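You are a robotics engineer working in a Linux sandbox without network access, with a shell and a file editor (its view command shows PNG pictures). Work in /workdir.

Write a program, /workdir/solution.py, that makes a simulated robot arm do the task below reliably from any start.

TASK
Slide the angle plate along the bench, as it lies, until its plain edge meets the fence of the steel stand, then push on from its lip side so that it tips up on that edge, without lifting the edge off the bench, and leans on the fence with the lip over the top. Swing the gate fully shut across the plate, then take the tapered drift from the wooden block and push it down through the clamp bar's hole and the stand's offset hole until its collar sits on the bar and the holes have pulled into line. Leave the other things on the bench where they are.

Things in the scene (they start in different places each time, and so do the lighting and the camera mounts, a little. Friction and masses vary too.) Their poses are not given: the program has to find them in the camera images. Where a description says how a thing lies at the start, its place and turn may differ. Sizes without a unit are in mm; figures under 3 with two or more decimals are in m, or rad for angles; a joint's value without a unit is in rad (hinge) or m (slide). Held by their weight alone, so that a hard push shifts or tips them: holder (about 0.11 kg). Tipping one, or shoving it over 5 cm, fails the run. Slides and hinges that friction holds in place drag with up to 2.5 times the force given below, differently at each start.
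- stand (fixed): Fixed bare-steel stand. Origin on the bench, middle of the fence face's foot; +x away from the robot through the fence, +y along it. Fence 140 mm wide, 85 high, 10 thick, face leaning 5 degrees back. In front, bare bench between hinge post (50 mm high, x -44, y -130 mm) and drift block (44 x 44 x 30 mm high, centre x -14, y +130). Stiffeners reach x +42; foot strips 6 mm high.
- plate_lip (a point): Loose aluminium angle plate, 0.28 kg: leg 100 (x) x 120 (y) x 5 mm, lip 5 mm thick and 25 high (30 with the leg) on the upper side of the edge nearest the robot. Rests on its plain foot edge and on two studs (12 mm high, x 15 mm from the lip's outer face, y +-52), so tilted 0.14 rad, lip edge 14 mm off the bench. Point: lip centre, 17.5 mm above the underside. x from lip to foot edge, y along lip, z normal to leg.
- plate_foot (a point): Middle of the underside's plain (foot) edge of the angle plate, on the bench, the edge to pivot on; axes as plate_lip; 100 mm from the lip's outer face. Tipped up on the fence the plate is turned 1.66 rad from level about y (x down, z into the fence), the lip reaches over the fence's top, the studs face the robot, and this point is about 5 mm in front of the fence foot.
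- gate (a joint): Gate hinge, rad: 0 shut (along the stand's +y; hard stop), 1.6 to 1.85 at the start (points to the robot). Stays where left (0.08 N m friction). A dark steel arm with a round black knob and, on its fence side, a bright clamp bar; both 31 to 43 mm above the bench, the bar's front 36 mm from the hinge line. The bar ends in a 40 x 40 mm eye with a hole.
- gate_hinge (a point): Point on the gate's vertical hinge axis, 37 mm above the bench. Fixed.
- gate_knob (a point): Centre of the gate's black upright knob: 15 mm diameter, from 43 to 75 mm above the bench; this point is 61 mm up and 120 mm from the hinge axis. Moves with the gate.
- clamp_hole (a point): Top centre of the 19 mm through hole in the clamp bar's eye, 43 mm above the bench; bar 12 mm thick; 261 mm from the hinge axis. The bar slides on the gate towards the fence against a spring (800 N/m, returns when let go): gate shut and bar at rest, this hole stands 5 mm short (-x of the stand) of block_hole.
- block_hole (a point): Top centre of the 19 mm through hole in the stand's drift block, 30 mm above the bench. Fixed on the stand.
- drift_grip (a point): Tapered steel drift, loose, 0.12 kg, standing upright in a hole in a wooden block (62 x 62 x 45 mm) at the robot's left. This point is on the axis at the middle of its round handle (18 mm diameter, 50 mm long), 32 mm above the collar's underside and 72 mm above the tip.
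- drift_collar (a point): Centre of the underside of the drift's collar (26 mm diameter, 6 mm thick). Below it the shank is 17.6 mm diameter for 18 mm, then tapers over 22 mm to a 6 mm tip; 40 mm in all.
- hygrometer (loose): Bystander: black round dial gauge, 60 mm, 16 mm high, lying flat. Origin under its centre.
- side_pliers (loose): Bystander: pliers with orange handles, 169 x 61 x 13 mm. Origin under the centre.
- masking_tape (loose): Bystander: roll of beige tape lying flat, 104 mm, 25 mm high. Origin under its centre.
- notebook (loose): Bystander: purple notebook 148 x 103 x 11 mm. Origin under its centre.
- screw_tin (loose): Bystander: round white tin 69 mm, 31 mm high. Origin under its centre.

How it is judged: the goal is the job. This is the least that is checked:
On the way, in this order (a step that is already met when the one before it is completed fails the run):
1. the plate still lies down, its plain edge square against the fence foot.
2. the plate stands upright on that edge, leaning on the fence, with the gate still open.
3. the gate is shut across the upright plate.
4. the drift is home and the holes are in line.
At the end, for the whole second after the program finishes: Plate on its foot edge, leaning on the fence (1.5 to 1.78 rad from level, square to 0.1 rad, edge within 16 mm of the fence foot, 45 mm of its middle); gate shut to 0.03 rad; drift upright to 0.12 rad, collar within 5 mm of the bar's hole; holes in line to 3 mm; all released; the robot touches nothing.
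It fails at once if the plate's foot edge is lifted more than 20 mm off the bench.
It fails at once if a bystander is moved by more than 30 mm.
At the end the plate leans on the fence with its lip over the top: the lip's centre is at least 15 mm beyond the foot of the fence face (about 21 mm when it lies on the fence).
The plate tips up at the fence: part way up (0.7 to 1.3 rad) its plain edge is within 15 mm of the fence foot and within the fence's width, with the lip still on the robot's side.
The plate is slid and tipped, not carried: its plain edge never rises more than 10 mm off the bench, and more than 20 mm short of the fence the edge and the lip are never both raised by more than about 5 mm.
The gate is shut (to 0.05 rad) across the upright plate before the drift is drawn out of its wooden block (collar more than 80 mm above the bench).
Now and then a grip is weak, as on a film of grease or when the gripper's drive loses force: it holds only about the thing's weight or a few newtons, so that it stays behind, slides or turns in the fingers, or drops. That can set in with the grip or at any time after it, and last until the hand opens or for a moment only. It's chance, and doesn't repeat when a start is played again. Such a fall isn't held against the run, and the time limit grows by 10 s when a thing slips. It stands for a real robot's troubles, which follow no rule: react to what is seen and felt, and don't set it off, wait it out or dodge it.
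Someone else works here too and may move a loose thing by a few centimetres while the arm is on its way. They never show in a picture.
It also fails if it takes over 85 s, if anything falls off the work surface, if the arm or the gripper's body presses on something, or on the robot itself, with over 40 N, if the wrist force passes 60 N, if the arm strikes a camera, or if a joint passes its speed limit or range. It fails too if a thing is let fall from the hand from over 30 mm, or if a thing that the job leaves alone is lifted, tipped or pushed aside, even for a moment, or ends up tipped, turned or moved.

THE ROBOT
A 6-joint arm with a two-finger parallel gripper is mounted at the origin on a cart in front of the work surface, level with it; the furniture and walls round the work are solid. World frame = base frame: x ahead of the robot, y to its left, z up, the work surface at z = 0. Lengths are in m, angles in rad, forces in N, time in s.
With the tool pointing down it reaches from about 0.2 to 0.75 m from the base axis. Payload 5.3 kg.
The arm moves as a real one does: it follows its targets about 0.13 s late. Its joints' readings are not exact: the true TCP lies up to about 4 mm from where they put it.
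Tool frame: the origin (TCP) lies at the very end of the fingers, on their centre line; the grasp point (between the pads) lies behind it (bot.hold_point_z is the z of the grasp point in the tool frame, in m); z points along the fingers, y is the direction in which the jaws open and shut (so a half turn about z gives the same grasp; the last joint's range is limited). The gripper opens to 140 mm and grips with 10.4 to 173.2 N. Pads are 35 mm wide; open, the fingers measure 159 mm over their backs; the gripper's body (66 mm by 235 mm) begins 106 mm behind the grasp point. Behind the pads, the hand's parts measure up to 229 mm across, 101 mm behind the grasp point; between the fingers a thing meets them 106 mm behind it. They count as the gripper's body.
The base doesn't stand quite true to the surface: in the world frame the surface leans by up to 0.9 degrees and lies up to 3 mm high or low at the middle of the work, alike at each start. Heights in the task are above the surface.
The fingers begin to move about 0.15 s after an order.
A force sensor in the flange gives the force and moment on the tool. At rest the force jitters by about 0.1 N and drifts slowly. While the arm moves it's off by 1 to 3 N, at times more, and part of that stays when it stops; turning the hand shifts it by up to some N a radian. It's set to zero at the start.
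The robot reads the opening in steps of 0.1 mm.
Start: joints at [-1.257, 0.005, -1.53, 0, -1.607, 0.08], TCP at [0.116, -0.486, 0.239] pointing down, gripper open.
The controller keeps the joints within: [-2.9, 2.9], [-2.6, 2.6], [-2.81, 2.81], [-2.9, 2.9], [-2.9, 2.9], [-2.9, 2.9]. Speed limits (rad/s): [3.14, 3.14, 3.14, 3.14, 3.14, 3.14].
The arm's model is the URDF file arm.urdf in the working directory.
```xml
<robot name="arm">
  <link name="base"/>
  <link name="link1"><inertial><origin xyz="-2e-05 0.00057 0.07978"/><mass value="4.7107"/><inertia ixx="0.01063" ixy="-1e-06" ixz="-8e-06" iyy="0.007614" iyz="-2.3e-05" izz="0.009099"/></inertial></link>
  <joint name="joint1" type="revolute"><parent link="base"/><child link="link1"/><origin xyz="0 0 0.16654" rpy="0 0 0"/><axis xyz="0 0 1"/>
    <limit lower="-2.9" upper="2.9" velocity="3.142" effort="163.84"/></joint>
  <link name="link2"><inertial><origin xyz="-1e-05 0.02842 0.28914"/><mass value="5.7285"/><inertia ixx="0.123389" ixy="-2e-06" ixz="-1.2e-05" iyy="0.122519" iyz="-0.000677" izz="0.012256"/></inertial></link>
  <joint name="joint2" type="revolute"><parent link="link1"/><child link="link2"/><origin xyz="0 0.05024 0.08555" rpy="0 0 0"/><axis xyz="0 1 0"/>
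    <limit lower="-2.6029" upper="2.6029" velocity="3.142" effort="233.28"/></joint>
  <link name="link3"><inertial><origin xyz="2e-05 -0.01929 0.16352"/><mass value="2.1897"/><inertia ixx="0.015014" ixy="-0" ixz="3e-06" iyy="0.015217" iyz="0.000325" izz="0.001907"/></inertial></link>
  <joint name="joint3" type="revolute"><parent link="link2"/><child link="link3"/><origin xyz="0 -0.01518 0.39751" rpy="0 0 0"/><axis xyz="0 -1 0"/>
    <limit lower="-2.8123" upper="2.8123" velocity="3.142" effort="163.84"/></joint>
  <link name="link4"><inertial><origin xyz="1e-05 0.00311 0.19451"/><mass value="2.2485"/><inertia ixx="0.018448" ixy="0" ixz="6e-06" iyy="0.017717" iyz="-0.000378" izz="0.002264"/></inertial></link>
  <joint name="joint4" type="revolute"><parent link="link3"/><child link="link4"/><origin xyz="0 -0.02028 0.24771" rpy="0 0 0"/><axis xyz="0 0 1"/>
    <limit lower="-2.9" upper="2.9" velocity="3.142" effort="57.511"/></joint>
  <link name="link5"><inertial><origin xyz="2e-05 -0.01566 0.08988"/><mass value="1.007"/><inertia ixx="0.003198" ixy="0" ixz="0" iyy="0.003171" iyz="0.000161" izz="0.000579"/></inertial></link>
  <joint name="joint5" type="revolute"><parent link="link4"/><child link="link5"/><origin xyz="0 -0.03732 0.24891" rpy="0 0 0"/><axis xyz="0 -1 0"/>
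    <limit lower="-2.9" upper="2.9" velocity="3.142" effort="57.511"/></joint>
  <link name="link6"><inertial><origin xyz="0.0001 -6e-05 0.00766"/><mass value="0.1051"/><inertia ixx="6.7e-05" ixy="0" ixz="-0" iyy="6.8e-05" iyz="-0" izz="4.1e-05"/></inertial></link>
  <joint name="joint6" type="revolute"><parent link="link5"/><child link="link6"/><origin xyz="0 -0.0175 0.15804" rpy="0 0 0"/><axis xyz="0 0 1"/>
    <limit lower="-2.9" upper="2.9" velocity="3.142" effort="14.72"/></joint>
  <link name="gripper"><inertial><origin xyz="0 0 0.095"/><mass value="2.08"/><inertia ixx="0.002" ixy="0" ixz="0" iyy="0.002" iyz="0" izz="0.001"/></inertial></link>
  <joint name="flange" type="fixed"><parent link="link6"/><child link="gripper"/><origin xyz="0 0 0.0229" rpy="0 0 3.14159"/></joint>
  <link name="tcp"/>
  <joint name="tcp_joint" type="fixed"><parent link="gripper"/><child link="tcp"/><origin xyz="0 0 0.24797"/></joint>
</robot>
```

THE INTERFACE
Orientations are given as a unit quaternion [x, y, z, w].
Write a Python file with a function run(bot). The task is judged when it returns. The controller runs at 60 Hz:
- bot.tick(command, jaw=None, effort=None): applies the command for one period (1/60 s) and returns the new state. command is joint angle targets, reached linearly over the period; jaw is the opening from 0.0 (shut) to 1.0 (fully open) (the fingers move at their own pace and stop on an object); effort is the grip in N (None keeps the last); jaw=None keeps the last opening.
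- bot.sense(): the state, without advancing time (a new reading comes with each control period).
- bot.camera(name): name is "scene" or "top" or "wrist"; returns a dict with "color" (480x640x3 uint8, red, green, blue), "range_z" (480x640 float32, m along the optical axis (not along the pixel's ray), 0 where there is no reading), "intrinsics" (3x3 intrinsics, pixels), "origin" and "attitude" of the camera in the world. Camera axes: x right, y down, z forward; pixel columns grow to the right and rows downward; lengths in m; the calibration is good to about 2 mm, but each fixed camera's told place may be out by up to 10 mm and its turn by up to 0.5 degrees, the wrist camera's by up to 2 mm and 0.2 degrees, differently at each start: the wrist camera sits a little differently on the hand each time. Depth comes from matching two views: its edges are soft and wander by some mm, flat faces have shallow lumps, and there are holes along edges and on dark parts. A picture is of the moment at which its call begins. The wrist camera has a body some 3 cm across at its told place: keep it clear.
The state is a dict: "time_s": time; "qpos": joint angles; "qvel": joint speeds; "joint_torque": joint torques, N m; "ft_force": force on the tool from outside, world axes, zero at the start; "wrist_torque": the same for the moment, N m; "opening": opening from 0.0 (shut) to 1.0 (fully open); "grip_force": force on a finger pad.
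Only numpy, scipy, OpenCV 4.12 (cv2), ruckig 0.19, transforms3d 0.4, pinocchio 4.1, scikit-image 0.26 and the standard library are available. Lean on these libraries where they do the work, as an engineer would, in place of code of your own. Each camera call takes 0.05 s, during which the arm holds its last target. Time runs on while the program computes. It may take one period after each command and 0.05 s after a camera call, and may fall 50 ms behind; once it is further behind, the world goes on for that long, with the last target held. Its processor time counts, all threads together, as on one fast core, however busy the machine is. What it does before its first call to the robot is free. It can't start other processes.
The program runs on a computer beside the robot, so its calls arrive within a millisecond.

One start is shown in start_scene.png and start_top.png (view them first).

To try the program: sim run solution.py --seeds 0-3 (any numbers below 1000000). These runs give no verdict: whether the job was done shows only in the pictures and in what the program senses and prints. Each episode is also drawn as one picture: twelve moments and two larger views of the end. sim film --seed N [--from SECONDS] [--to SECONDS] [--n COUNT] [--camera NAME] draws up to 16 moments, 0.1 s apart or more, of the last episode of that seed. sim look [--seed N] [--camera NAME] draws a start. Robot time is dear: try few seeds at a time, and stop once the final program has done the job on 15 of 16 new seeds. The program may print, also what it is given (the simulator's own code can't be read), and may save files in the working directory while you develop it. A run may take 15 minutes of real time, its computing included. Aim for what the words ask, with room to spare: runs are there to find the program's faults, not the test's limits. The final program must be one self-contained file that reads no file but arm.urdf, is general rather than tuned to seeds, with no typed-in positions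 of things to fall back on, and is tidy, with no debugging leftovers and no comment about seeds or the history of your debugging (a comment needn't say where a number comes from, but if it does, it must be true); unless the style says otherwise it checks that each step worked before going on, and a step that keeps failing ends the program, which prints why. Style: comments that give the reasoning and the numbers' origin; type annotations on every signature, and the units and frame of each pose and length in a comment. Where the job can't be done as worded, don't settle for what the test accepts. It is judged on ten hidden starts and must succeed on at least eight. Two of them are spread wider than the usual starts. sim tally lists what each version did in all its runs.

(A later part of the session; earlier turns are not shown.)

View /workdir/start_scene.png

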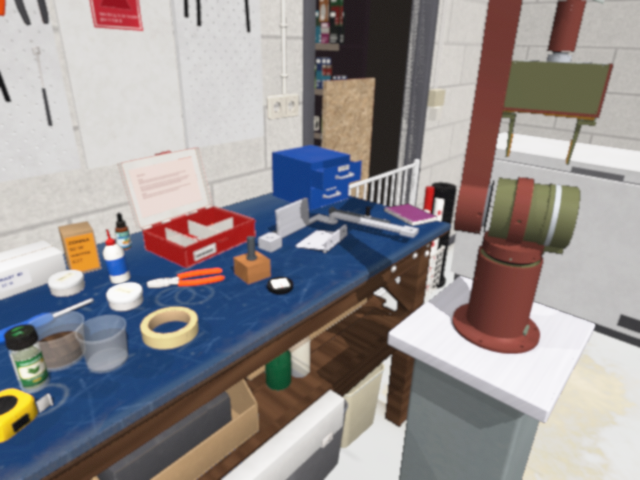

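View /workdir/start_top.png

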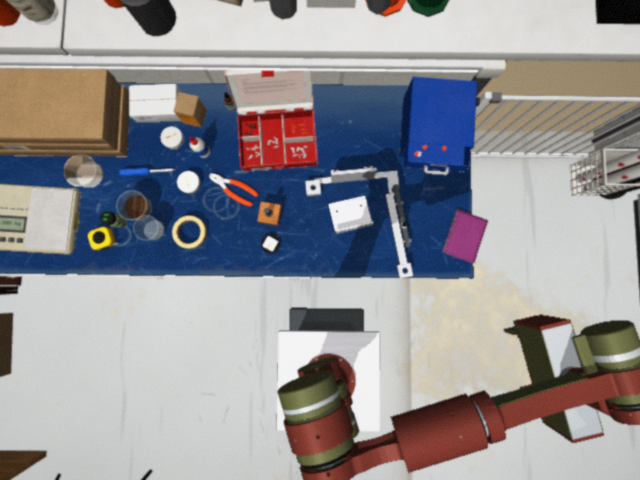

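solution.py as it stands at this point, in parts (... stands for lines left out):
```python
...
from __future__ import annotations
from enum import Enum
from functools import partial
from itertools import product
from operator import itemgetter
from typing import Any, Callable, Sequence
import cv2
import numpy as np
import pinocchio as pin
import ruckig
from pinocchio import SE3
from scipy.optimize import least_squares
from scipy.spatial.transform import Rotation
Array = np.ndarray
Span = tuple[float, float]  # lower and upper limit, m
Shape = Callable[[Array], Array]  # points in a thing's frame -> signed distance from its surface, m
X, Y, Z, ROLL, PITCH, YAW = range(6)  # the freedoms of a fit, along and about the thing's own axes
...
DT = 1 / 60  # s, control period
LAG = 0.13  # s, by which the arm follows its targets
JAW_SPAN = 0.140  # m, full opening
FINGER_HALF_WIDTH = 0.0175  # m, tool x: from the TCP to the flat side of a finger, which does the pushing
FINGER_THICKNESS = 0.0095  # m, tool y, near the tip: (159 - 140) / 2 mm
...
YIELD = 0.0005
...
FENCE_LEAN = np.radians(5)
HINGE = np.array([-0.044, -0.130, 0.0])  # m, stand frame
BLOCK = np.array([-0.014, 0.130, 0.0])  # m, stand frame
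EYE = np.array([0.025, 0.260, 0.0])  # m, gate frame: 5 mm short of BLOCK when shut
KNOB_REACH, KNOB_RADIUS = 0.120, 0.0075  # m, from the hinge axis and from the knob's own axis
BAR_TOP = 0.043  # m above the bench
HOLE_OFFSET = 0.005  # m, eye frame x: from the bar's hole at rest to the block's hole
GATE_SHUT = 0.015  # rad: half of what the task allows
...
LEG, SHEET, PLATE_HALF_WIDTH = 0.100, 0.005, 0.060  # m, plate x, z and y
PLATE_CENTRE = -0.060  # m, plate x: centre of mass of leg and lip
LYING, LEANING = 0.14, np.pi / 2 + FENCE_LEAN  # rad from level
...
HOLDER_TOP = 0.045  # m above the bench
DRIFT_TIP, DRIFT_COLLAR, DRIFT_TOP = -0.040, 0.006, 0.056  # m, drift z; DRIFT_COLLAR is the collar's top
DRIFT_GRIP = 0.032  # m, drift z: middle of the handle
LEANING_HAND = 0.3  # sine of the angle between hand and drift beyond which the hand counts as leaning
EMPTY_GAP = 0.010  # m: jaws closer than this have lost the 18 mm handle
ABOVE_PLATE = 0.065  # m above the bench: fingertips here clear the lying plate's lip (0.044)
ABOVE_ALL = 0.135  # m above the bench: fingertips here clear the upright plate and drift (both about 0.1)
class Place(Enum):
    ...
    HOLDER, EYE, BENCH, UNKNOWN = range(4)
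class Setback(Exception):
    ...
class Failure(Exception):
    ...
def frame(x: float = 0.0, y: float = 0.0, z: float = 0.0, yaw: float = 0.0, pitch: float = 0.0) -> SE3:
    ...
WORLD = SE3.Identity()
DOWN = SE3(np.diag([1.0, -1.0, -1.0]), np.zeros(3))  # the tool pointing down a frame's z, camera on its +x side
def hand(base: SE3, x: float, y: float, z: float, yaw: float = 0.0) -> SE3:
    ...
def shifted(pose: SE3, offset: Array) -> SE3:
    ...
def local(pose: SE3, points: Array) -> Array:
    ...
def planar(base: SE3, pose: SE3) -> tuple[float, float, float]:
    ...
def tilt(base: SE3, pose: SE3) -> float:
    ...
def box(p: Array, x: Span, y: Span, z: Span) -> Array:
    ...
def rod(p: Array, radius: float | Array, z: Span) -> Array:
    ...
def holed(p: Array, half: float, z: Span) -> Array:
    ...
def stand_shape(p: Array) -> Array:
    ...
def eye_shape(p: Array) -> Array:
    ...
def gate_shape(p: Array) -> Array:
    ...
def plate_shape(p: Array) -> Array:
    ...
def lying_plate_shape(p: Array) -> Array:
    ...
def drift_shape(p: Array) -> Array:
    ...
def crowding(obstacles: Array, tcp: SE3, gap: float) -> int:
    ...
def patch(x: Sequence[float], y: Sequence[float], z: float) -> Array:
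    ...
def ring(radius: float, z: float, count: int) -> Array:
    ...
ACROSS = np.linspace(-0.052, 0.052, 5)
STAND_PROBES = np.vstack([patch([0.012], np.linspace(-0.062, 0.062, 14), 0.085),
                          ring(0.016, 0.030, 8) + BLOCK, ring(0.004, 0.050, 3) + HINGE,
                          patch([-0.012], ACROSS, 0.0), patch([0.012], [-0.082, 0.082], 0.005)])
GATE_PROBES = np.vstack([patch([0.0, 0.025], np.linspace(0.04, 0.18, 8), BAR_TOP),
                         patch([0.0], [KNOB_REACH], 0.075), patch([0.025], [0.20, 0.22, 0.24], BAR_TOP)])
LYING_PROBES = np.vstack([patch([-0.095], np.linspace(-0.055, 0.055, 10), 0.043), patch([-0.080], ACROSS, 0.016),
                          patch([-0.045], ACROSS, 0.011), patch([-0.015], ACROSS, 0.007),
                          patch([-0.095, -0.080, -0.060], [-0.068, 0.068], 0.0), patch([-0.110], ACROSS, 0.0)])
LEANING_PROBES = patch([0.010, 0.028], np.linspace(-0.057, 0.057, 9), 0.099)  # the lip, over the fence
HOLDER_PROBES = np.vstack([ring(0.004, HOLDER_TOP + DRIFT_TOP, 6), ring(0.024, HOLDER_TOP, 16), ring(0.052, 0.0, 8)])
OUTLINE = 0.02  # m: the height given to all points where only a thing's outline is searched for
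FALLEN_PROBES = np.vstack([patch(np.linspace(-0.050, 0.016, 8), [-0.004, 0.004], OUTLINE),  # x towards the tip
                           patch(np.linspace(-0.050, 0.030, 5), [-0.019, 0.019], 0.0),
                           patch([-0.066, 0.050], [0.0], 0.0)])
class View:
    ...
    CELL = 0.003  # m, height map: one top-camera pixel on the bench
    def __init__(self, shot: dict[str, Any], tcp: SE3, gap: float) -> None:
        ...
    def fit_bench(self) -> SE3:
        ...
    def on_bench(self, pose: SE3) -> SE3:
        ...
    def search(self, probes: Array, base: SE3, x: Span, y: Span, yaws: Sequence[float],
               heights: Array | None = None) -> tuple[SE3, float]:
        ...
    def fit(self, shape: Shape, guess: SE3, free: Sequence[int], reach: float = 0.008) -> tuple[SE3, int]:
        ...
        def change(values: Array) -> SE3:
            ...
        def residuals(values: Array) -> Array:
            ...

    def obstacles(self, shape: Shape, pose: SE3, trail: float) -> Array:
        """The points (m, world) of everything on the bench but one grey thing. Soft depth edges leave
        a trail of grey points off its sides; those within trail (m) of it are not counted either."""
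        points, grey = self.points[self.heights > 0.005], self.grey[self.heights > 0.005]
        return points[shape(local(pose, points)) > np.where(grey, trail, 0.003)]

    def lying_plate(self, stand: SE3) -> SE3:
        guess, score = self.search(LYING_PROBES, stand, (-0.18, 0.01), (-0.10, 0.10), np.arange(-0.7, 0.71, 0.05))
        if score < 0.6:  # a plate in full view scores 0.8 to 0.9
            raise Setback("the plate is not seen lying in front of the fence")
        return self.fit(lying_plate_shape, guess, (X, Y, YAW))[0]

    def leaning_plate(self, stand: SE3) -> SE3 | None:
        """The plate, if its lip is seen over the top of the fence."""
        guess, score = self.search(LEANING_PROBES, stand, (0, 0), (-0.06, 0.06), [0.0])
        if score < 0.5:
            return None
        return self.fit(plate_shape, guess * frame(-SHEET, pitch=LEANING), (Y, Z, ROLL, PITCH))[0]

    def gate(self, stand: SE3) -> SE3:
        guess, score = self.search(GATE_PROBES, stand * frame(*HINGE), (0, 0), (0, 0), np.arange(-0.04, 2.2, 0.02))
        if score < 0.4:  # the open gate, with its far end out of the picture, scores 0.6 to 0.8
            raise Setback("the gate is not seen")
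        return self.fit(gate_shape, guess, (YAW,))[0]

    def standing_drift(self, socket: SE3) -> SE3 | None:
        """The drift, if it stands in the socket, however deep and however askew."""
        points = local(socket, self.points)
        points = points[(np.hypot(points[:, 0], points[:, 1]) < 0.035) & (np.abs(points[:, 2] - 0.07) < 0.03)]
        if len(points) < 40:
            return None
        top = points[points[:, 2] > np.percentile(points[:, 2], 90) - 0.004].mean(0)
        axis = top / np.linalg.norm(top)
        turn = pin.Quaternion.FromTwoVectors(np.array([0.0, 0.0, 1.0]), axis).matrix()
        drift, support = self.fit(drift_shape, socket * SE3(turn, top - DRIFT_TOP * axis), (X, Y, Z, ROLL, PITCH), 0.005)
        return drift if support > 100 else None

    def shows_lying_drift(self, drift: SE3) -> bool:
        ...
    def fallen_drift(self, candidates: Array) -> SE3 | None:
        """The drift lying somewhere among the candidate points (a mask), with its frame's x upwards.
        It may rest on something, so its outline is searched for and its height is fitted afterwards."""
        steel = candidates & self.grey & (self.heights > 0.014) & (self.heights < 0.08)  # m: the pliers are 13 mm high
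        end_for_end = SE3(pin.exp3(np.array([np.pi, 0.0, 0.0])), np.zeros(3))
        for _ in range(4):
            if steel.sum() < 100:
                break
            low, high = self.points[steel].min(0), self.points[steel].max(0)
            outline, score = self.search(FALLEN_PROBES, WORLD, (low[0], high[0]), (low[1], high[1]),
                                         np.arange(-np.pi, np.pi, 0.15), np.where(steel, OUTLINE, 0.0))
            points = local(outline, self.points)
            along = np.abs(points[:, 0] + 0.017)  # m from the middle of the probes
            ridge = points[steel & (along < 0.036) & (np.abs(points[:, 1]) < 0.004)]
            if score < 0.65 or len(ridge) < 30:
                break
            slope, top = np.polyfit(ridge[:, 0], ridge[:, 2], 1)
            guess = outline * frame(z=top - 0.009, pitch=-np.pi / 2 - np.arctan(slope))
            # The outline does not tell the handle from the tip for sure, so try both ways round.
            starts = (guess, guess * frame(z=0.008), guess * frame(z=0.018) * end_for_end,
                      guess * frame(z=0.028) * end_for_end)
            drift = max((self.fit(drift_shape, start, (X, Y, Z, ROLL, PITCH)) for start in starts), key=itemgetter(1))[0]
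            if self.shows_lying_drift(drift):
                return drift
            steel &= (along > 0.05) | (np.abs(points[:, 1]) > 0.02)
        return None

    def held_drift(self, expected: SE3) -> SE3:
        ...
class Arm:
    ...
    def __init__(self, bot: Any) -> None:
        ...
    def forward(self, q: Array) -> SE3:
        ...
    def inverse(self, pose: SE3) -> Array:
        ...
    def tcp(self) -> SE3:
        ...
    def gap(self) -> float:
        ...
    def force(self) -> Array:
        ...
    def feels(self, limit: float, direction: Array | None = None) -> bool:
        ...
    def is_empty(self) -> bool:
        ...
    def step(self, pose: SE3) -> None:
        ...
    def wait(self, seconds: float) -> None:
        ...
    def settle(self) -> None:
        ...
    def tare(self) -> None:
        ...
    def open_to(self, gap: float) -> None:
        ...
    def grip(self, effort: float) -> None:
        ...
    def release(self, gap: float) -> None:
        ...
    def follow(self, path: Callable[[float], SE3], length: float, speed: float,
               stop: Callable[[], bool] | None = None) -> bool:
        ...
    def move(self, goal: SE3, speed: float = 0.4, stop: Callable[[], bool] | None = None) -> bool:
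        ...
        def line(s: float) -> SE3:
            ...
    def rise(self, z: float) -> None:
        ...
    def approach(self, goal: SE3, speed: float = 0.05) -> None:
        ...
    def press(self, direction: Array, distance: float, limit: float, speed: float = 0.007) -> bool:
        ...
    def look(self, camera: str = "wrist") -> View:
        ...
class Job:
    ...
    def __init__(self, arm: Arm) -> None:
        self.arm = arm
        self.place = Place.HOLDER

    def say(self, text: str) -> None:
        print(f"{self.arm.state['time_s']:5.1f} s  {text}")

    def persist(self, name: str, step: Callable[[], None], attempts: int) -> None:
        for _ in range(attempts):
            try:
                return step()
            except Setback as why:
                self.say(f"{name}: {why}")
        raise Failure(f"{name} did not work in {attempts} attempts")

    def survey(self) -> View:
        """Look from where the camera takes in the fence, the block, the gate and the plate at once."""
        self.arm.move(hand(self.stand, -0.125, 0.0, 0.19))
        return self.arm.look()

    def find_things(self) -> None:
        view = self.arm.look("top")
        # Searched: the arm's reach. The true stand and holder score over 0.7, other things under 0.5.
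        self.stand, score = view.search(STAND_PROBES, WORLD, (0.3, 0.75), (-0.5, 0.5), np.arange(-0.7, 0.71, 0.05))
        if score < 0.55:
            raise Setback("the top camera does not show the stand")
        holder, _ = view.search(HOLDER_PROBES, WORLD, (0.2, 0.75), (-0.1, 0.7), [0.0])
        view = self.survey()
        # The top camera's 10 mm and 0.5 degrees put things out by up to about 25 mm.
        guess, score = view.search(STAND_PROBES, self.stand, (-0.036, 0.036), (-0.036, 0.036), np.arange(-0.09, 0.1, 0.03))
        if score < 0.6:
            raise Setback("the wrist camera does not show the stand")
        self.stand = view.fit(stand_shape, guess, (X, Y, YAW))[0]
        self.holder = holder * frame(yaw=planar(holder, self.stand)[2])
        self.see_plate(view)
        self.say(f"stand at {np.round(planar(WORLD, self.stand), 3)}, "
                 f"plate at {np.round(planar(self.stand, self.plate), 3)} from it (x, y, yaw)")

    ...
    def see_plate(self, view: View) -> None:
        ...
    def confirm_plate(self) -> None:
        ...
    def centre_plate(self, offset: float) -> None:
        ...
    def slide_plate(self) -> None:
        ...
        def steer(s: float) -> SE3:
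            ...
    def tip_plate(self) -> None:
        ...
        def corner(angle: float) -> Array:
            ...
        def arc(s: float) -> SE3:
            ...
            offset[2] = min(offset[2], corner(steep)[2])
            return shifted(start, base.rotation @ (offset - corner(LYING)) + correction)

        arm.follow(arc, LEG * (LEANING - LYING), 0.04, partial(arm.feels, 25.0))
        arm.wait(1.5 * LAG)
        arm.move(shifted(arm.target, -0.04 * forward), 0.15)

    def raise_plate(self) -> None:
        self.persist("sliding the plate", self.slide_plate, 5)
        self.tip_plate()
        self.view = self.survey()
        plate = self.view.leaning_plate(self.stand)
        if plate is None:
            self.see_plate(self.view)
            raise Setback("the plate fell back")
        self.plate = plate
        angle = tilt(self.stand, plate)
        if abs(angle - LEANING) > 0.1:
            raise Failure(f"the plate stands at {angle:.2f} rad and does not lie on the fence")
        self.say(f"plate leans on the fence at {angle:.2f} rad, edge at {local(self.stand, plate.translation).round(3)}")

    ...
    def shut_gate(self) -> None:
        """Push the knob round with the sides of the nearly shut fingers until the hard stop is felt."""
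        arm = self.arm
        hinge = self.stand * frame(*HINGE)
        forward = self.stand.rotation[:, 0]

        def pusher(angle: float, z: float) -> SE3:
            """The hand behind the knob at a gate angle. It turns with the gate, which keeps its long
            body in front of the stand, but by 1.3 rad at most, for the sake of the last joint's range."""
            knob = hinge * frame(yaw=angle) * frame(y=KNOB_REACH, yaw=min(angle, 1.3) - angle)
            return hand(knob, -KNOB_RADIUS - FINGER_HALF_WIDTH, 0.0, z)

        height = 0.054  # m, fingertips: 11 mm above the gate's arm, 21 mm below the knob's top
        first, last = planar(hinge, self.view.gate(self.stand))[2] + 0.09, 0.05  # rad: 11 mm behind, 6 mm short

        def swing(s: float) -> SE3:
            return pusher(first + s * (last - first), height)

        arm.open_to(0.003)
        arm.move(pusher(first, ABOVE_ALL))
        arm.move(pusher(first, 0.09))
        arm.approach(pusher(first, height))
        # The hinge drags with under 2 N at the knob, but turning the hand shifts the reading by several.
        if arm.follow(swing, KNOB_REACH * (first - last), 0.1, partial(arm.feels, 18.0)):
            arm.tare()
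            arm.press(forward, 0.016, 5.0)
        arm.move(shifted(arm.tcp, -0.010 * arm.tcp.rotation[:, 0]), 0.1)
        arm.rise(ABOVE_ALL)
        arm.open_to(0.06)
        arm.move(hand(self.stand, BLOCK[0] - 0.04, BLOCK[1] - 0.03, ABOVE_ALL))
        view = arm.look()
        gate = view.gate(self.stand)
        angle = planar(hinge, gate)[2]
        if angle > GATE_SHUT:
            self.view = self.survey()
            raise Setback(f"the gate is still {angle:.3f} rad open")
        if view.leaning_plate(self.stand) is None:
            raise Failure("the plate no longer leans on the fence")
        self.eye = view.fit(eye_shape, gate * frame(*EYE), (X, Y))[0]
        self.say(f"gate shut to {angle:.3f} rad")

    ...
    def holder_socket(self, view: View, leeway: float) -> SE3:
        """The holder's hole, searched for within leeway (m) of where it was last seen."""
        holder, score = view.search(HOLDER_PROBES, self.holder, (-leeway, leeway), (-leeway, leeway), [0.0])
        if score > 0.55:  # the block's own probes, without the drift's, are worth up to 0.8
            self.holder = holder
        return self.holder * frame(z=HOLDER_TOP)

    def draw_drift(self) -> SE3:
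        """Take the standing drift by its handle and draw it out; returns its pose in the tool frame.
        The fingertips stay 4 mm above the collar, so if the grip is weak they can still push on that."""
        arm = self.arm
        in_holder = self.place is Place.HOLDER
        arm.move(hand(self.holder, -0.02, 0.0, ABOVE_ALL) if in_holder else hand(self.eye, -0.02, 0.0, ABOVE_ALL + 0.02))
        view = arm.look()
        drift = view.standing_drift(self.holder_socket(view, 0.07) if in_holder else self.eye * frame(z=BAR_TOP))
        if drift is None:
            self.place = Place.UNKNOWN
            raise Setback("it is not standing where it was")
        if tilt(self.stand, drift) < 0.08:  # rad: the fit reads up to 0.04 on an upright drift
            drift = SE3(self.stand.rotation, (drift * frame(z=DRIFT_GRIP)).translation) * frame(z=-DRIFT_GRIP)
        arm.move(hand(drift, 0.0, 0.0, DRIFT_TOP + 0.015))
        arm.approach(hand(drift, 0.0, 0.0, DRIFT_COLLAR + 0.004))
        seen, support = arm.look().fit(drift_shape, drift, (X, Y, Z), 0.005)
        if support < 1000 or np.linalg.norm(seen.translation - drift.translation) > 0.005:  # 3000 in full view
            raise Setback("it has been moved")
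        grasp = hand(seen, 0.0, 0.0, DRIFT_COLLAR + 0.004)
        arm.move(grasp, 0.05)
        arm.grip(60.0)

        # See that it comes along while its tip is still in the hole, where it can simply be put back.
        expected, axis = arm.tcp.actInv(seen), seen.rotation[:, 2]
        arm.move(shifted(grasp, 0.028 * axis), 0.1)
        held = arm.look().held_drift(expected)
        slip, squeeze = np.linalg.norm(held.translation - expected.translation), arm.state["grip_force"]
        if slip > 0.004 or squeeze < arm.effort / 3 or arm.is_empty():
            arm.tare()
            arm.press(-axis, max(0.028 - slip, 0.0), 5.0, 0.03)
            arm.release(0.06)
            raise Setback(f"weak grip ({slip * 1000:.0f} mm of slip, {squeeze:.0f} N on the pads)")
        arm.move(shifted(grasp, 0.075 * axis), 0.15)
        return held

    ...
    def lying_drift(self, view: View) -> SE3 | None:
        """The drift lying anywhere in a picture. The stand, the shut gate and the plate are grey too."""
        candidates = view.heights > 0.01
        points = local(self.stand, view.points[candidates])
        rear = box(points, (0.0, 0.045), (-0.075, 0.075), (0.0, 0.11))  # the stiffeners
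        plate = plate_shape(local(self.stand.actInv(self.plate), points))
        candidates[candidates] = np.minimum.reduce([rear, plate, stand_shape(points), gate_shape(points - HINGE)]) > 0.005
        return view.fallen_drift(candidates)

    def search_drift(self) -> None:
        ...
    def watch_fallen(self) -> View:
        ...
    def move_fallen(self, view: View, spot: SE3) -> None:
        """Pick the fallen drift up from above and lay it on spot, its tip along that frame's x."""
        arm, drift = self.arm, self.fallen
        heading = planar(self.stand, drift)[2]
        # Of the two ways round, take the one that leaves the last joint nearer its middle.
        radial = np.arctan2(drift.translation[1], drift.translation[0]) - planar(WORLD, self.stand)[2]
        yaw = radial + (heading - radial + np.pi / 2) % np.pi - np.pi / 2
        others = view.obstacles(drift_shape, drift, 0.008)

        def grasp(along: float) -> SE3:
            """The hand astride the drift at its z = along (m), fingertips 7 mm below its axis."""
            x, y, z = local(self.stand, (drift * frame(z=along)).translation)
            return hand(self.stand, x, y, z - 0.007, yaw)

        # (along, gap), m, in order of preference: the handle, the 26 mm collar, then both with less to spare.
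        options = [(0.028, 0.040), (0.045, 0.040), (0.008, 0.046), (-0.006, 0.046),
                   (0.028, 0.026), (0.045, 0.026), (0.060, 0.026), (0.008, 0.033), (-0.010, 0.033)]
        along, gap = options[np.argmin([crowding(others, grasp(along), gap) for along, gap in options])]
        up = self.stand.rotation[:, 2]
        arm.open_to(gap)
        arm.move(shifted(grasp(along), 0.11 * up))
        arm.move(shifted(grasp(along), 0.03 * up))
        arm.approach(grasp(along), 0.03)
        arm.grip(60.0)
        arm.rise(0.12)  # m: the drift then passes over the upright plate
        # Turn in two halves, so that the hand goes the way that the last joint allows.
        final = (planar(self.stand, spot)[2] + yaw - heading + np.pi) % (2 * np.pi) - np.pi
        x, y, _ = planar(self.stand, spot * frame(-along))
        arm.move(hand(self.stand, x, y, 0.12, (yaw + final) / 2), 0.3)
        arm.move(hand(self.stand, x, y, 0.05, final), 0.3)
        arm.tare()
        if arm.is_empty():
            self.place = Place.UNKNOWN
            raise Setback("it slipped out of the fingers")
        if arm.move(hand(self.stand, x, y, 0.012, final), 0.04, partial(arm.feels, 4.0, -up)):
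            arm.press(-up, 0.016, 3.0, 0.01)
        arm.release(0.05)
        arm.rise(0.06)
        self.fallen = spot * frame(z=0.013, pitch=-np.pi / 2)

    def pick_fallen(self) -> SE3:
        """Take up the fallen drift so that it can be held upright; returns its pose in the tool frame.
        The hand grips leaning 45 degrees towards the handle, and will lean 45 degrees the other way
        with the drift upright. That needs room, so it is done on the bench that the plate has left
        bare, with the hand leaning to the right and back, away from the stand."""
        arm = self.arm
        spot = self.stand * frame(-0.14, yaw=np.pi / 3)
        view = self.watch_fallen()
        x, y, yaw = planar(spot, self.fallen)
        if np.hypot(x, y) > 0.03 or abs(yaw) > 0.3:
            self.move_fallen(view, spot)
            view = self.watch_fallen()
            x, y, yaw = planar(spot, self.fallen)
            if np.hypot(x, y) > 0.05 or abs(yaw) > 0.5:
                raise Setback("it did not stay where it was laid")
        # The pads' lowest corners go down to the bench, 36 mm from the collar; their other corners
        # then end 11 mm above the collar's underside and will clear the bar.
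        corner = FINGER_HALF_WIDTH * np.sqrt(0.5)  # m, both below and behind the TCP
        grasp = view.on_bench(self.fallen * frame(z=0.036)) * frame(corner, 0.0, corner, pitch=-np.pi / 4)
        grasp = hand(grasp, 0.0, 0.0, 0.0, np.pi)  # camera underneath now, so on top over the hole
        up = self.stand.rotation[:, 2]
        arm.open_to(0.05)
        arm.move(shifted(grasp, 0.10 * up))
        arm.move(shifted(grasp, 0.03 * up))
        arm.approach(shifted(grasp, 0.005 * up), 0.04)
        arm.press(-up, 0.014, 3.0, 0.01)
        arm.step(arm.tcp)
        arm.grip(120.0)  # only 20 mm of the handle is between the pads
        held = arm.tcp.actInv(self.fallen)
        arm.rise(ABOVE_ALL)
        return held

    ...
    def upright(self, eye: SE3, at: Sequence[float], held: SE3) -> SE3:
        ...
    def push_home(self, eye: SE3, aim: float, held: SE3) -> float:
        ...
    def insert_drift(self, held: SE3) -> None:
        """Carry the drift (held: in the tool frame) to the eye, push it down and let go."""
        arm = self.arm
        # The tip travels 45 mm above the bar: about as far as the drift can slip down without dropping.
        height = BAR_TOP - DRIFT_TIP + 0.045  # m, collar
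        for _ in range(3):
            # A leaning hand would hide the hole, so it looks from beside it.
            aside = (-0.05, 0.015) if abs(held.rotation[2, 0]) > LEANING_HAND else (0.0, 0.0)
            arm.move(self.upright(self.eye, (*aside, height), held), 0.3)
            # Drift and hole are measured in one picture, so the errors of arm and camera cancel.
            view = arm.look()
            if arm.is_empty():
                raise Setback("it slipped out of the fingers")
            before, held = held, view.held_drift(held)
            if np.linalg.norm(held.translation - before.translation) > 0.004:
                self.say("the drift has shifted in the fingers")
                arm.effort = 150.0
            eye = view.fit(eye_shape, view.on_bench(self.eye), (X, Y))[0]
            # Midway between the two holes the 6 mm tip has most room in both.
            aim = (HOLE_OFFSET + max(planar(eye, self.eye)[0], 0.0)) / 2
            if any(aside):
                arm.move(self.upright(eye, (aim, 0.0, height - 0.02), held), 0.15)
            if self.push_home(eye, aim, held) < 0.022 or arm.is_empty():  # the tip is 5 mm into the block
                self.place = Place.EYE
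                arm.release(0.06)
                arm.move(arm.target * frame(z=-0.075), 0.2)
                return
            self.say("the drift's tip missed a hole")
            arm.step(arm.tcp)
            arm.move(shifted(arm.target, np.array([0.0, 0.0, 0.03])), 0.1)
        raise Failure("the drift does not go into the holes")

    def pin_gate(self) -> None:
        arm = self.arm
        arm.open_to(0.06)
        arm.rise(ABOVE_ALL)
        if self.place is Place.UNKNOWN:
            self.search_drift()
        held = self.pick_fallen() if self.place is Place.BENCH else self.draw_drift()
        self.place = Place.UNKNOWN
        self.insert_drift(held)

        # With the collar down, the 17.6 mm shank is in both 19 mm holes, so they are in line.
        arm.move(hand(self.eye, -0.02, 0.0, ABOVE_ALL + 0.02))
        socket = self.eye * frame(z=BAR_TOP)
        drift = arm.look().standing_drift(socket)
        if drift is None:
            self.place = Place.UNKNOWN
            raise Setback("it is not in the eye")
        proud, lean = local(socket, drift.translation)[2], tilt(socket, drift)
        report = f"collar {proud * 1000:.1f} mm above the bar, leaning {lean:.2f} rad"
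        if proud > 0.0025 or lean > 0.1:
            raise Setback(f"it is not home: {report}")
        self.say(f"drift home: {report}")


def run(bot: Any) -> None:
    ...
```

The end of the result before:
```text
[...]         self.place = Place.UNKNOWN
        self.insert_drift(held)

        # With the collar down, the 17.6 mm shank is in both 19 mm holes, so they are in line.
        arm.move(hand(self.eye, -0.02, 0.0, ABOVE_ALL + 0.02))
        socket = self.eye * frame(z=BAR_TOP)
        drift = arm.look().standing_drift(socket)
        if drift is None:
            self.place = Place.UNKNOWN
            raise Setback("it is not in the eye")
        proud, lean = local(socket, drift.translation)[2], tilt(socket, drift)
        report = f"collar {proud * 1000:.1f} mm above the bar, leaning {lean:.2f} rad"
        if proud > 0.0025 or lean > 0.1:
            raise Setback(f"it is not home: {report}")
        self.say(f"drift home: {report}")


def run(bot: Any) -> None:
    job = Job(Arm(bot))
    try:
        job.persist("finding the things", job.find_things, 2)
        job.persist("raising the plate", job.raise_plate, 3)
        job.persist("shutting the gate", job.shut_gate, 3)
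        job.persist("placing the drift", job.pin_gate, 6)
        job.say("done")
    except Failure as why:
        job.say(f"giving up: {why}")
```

```bash
cd /workdir; python3 - <<'EOF'
s=open('solution.py').read()
def rep(a,b):
    global s
    assert s.count(a)==1,(s.count(a),a)
    s=s.replace(a,b)
rep('''        drift, support = self.fit(drift_shape, socket * SE3(turn, top - DRIFT_TOP * axis), (X, Y, Z, ROLL, PITCH), 0.005)
''','''        guess = socket * SE3(turn, top - DRIFT_TOP * axis)
        drift, support = self.fit(drift_shape, guess, (X, Y, Z, ROLL, PITCH), 0.005)
''')
rep('''            drift = max((self.fit(drift_shape, start, (X, Y, Z, ROLL, PITCH)) for start in starts), key=itemgetter(1))[0]
''','''            fits = [self.fit(drift_shape, start, (X, Y, Z, ROLL, PITCH)) for start in starts]
            drift = max(fits, key=itemgetter(1))[0]
''')
rep('''        guess, score = view.search(STAND_PROBES, self.stand, (-0.036, 0.036), (-0.036, 0.036), np.arange(-0.09, 0.1, 0.03))
''','''        leeway = (-0.036, 0.036)
        guess, score = view.search(STAND_PROBES, self.stand, leeway, leeway, np.arange(-0.09, 0.1, 0.03))
''')
rep('''        self.say(f"plate leans on the fence at {angle:.2f} rad, edge at {local(self.stand, plate.translation).round(3)}")
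''','''        edge = local(self.stand, plate.translation).round(3)
        self.say(f"plate leans on the fence at {angle:.2f} rad, edge at {edge}")
''')
rep('''        arm.move(hand(self.holder, -0.02, 0.0, ABOVE_ALL) if in_holder else hand(self.eye, -0.02, 0.0, ABOVE_ALL + 0.02))
''','''        arm.move(hand(self.holder, -0.02, 0.0, ABOVE_ALL) if in_holder else self.over_eye())
''')
rep("        arm.move(hand(self.eye, -0.02, 0.0, ABOVE_ALL + 0.02))\n","        arm.move(self.over_eye())\n")
rep('''    def draw_drift(self)''','''    def over_eye(self) -> SE3:
        """The hand pose for looking at the eye, clear of a drift that is only part way in."""
        return hand(self.eye, -0.02, 0.0, ABOVE_ALL + 0.02)

    def check_held(self, otherwise: Place) -> None:
        """If the fingers have closed up, the drift is gone: note where to look for it."""
        if self.arm.is_empty():
            self.place = otherwise
            raise Setback("it slipped out of the fingers")

    def draw_drift(self)''')
rep('''        candidates[candidates] = np.minimum.reduce([rear, plate, stand_shape(points), gate_shape(points - HINGE)]) > 0.005
''','''        distance = np.minimum.reduce([rear, plate, stand_shape(points), gate_shape(points - HINGE)])
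        candidates[view.heights > 0.01] = distance > 0.005
''')
rep('''        if arm.is_empty():
            self.place = Place.UNKNOWN
            raise Setback("it slipped out of the fingers")
''','''        self.check_held(Place.UNKNOWN)
''')
rep('''            if arm.is_empty():
                raise Setback("it slipped out of the fingers")
''','''            self.check_held(Place.UNKNOWN)
''')
rep("passes over the upright plate\n","passes over the upright plate\n        self.check_held(Place.BENCH)\n")
rep("        arm.rise(ABOVE_ALL)\n        return held","        arm.rise(ABOVE_ALL)\n        self.check_held(Place.BENCH)\n        return held")
rep("    def pin_gate(self) -> None:\n",'    def pin_gate(self) -> None:\n        """Fetch the drift from wherever it is, push it home and look at the result."""\n')
rep("    def raise_plate(self) -> None:\n",'    def raise_plate(self) -> None:\n        """Slide and tip the plate, and see that it has stayed up."""\n')
rep("    def find_things(self) -> None:\n",'    def find_things(self) -> None:\n        """Find the stand and the holder from the top camera, then the stand and the plate from close by."""\n')
rep("attempts: int) -> None:\n",'attempts: int) -> None:\n        """Repeat a step after each setback; one that keeps failing ends the job."""\n')
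rep("# Searched: the arm's reach. The true","# Searched: the bench within the arm's reach (m, world).\n        # The true")
rep("    def lying_plate(self, stand: SE3) -> SE3:\n",'    def lying_plate(self, stand: SE3) -> SE3:\n        """The plate, lying anywhere in front of the fence (spans in m, stand frame)."""\n')
rep("    def gate(self, stand: SE3) -> SE3:\n",'    def gate(self, stand: SE3) -> SE3:\n        """The gate, at any angle about the stand\'s hinge."""\n')
open('solution.py','w').write(s)
EOF
awk 'length>120{print FILENAME": "FNR": "length}' solution.py; sim run solution.py --seeds 100-103
```

```text
seed 100: ran (46.42 s, 3.25 s of it while the program computed)
  peaks (forces smoothed over 0.04 s; joint_speed as a share of its limit): {'wrist_N': 18.09, 'joint_speed': 0.75}
  printed:
      4.7 s  stand at [ 0.604 -0.115 -0.01 ], plate at [-0.054  0.008 -0.158] from it (x, y, yaw)
     11.8 s  plate against the fence at [-0.001 -0.001  0.   ]
     20.3 s  plate leans on the fence at 1.66 rad, edge at [-0.005  0.     0.   ]
     30.2 s  gate shut to 0.004 rad
     45.1 s  drift home: collar -0.1 mm above the bar, leaning 0.03 rad
     45.1 s  done
seed 101: ran (46.58 s, 3.48 s of it while the program computed)
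  peaks (forces smoothed over 0.04 s; joint_speed as a share of its limit): {'wrist_N': 20.79, 'joint_speed': 0.73}
  printed:
      4.7 s  stand at [ 0.636 -0.151  0.014], plate at [-0.069  0.023 -0.045] from it (x, y, yaw)
     11.9 s  plate against the fence at [-0.001  0.     0.003]
     20.3 s  plate leans on the fence at 1.65 rad, edge at [-0.005  0.    -0.   ]
     30.1 s  gate shut to 0.004 rad
     45.2 s  drift home: collar 0.3 mm above the bar, leaning 0.02 rad
     45.2 s  done
seed 102: ran (44.88 s, 3.52 s of it while the program computed)
  peaks (forces smoothed over 0.04 s; joint_speed as a share of its limit): {'wrist_N': 17.7, 'joint_speed': 0.76}
  printed:
      5.1 s  stand at [ 0.628 -0.056 -0.059], plate at [-0.059  0.009  0.025] from it (x, y, yaw)
     11.6 s  plate against the fence at [-0.001  0.     0.003]
     19.9 s  plate leans on the fence at 1.65 rad, edge at [-0.005 -0.001 -0.   ]
     29.6 s  gate shut to 0.006 rad
     43.5 s  drift home: collar -0.1 mm above the bar, leaning 0.02 rad
     43.5 s  done
seed 103: ran (46.2 s, 3.58 s of it while the program computed)
  peaks (forces smoothed over 0.04 s; joint_speed as a share of its limit): {'wrist_N': 18.27, 'joint_speed': 0.73}
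  printed:
      4.9 s  stand at [ 0.613 -0.115  0.076], plate at [-0.054 -0.001  0.068] from it (x, y, yaw)
     11.9 s  plate against the fence at [-0. -0.  0.]
     20.4 s  plate leans on the fence at 1.65 rad, edge at [-0.005 -0.    -0.   ]
     30.2 s  gate shut to 0.002 rad
     44.9 s  drift home: collar 0.2 mm above the bar, leaning 0.04 rad
     44.9 s  done
seed 100 drawn, picture: /workdir/pics/film_21_100.png
seed 101 drawn, picture: /workdir/pics/film_21_101.png
seed 102 drawn, picture: /workdir/pics/film_21_102.png
seed 103 drawn, picture: /workdir/pics/film_21_103.png
4 run
```

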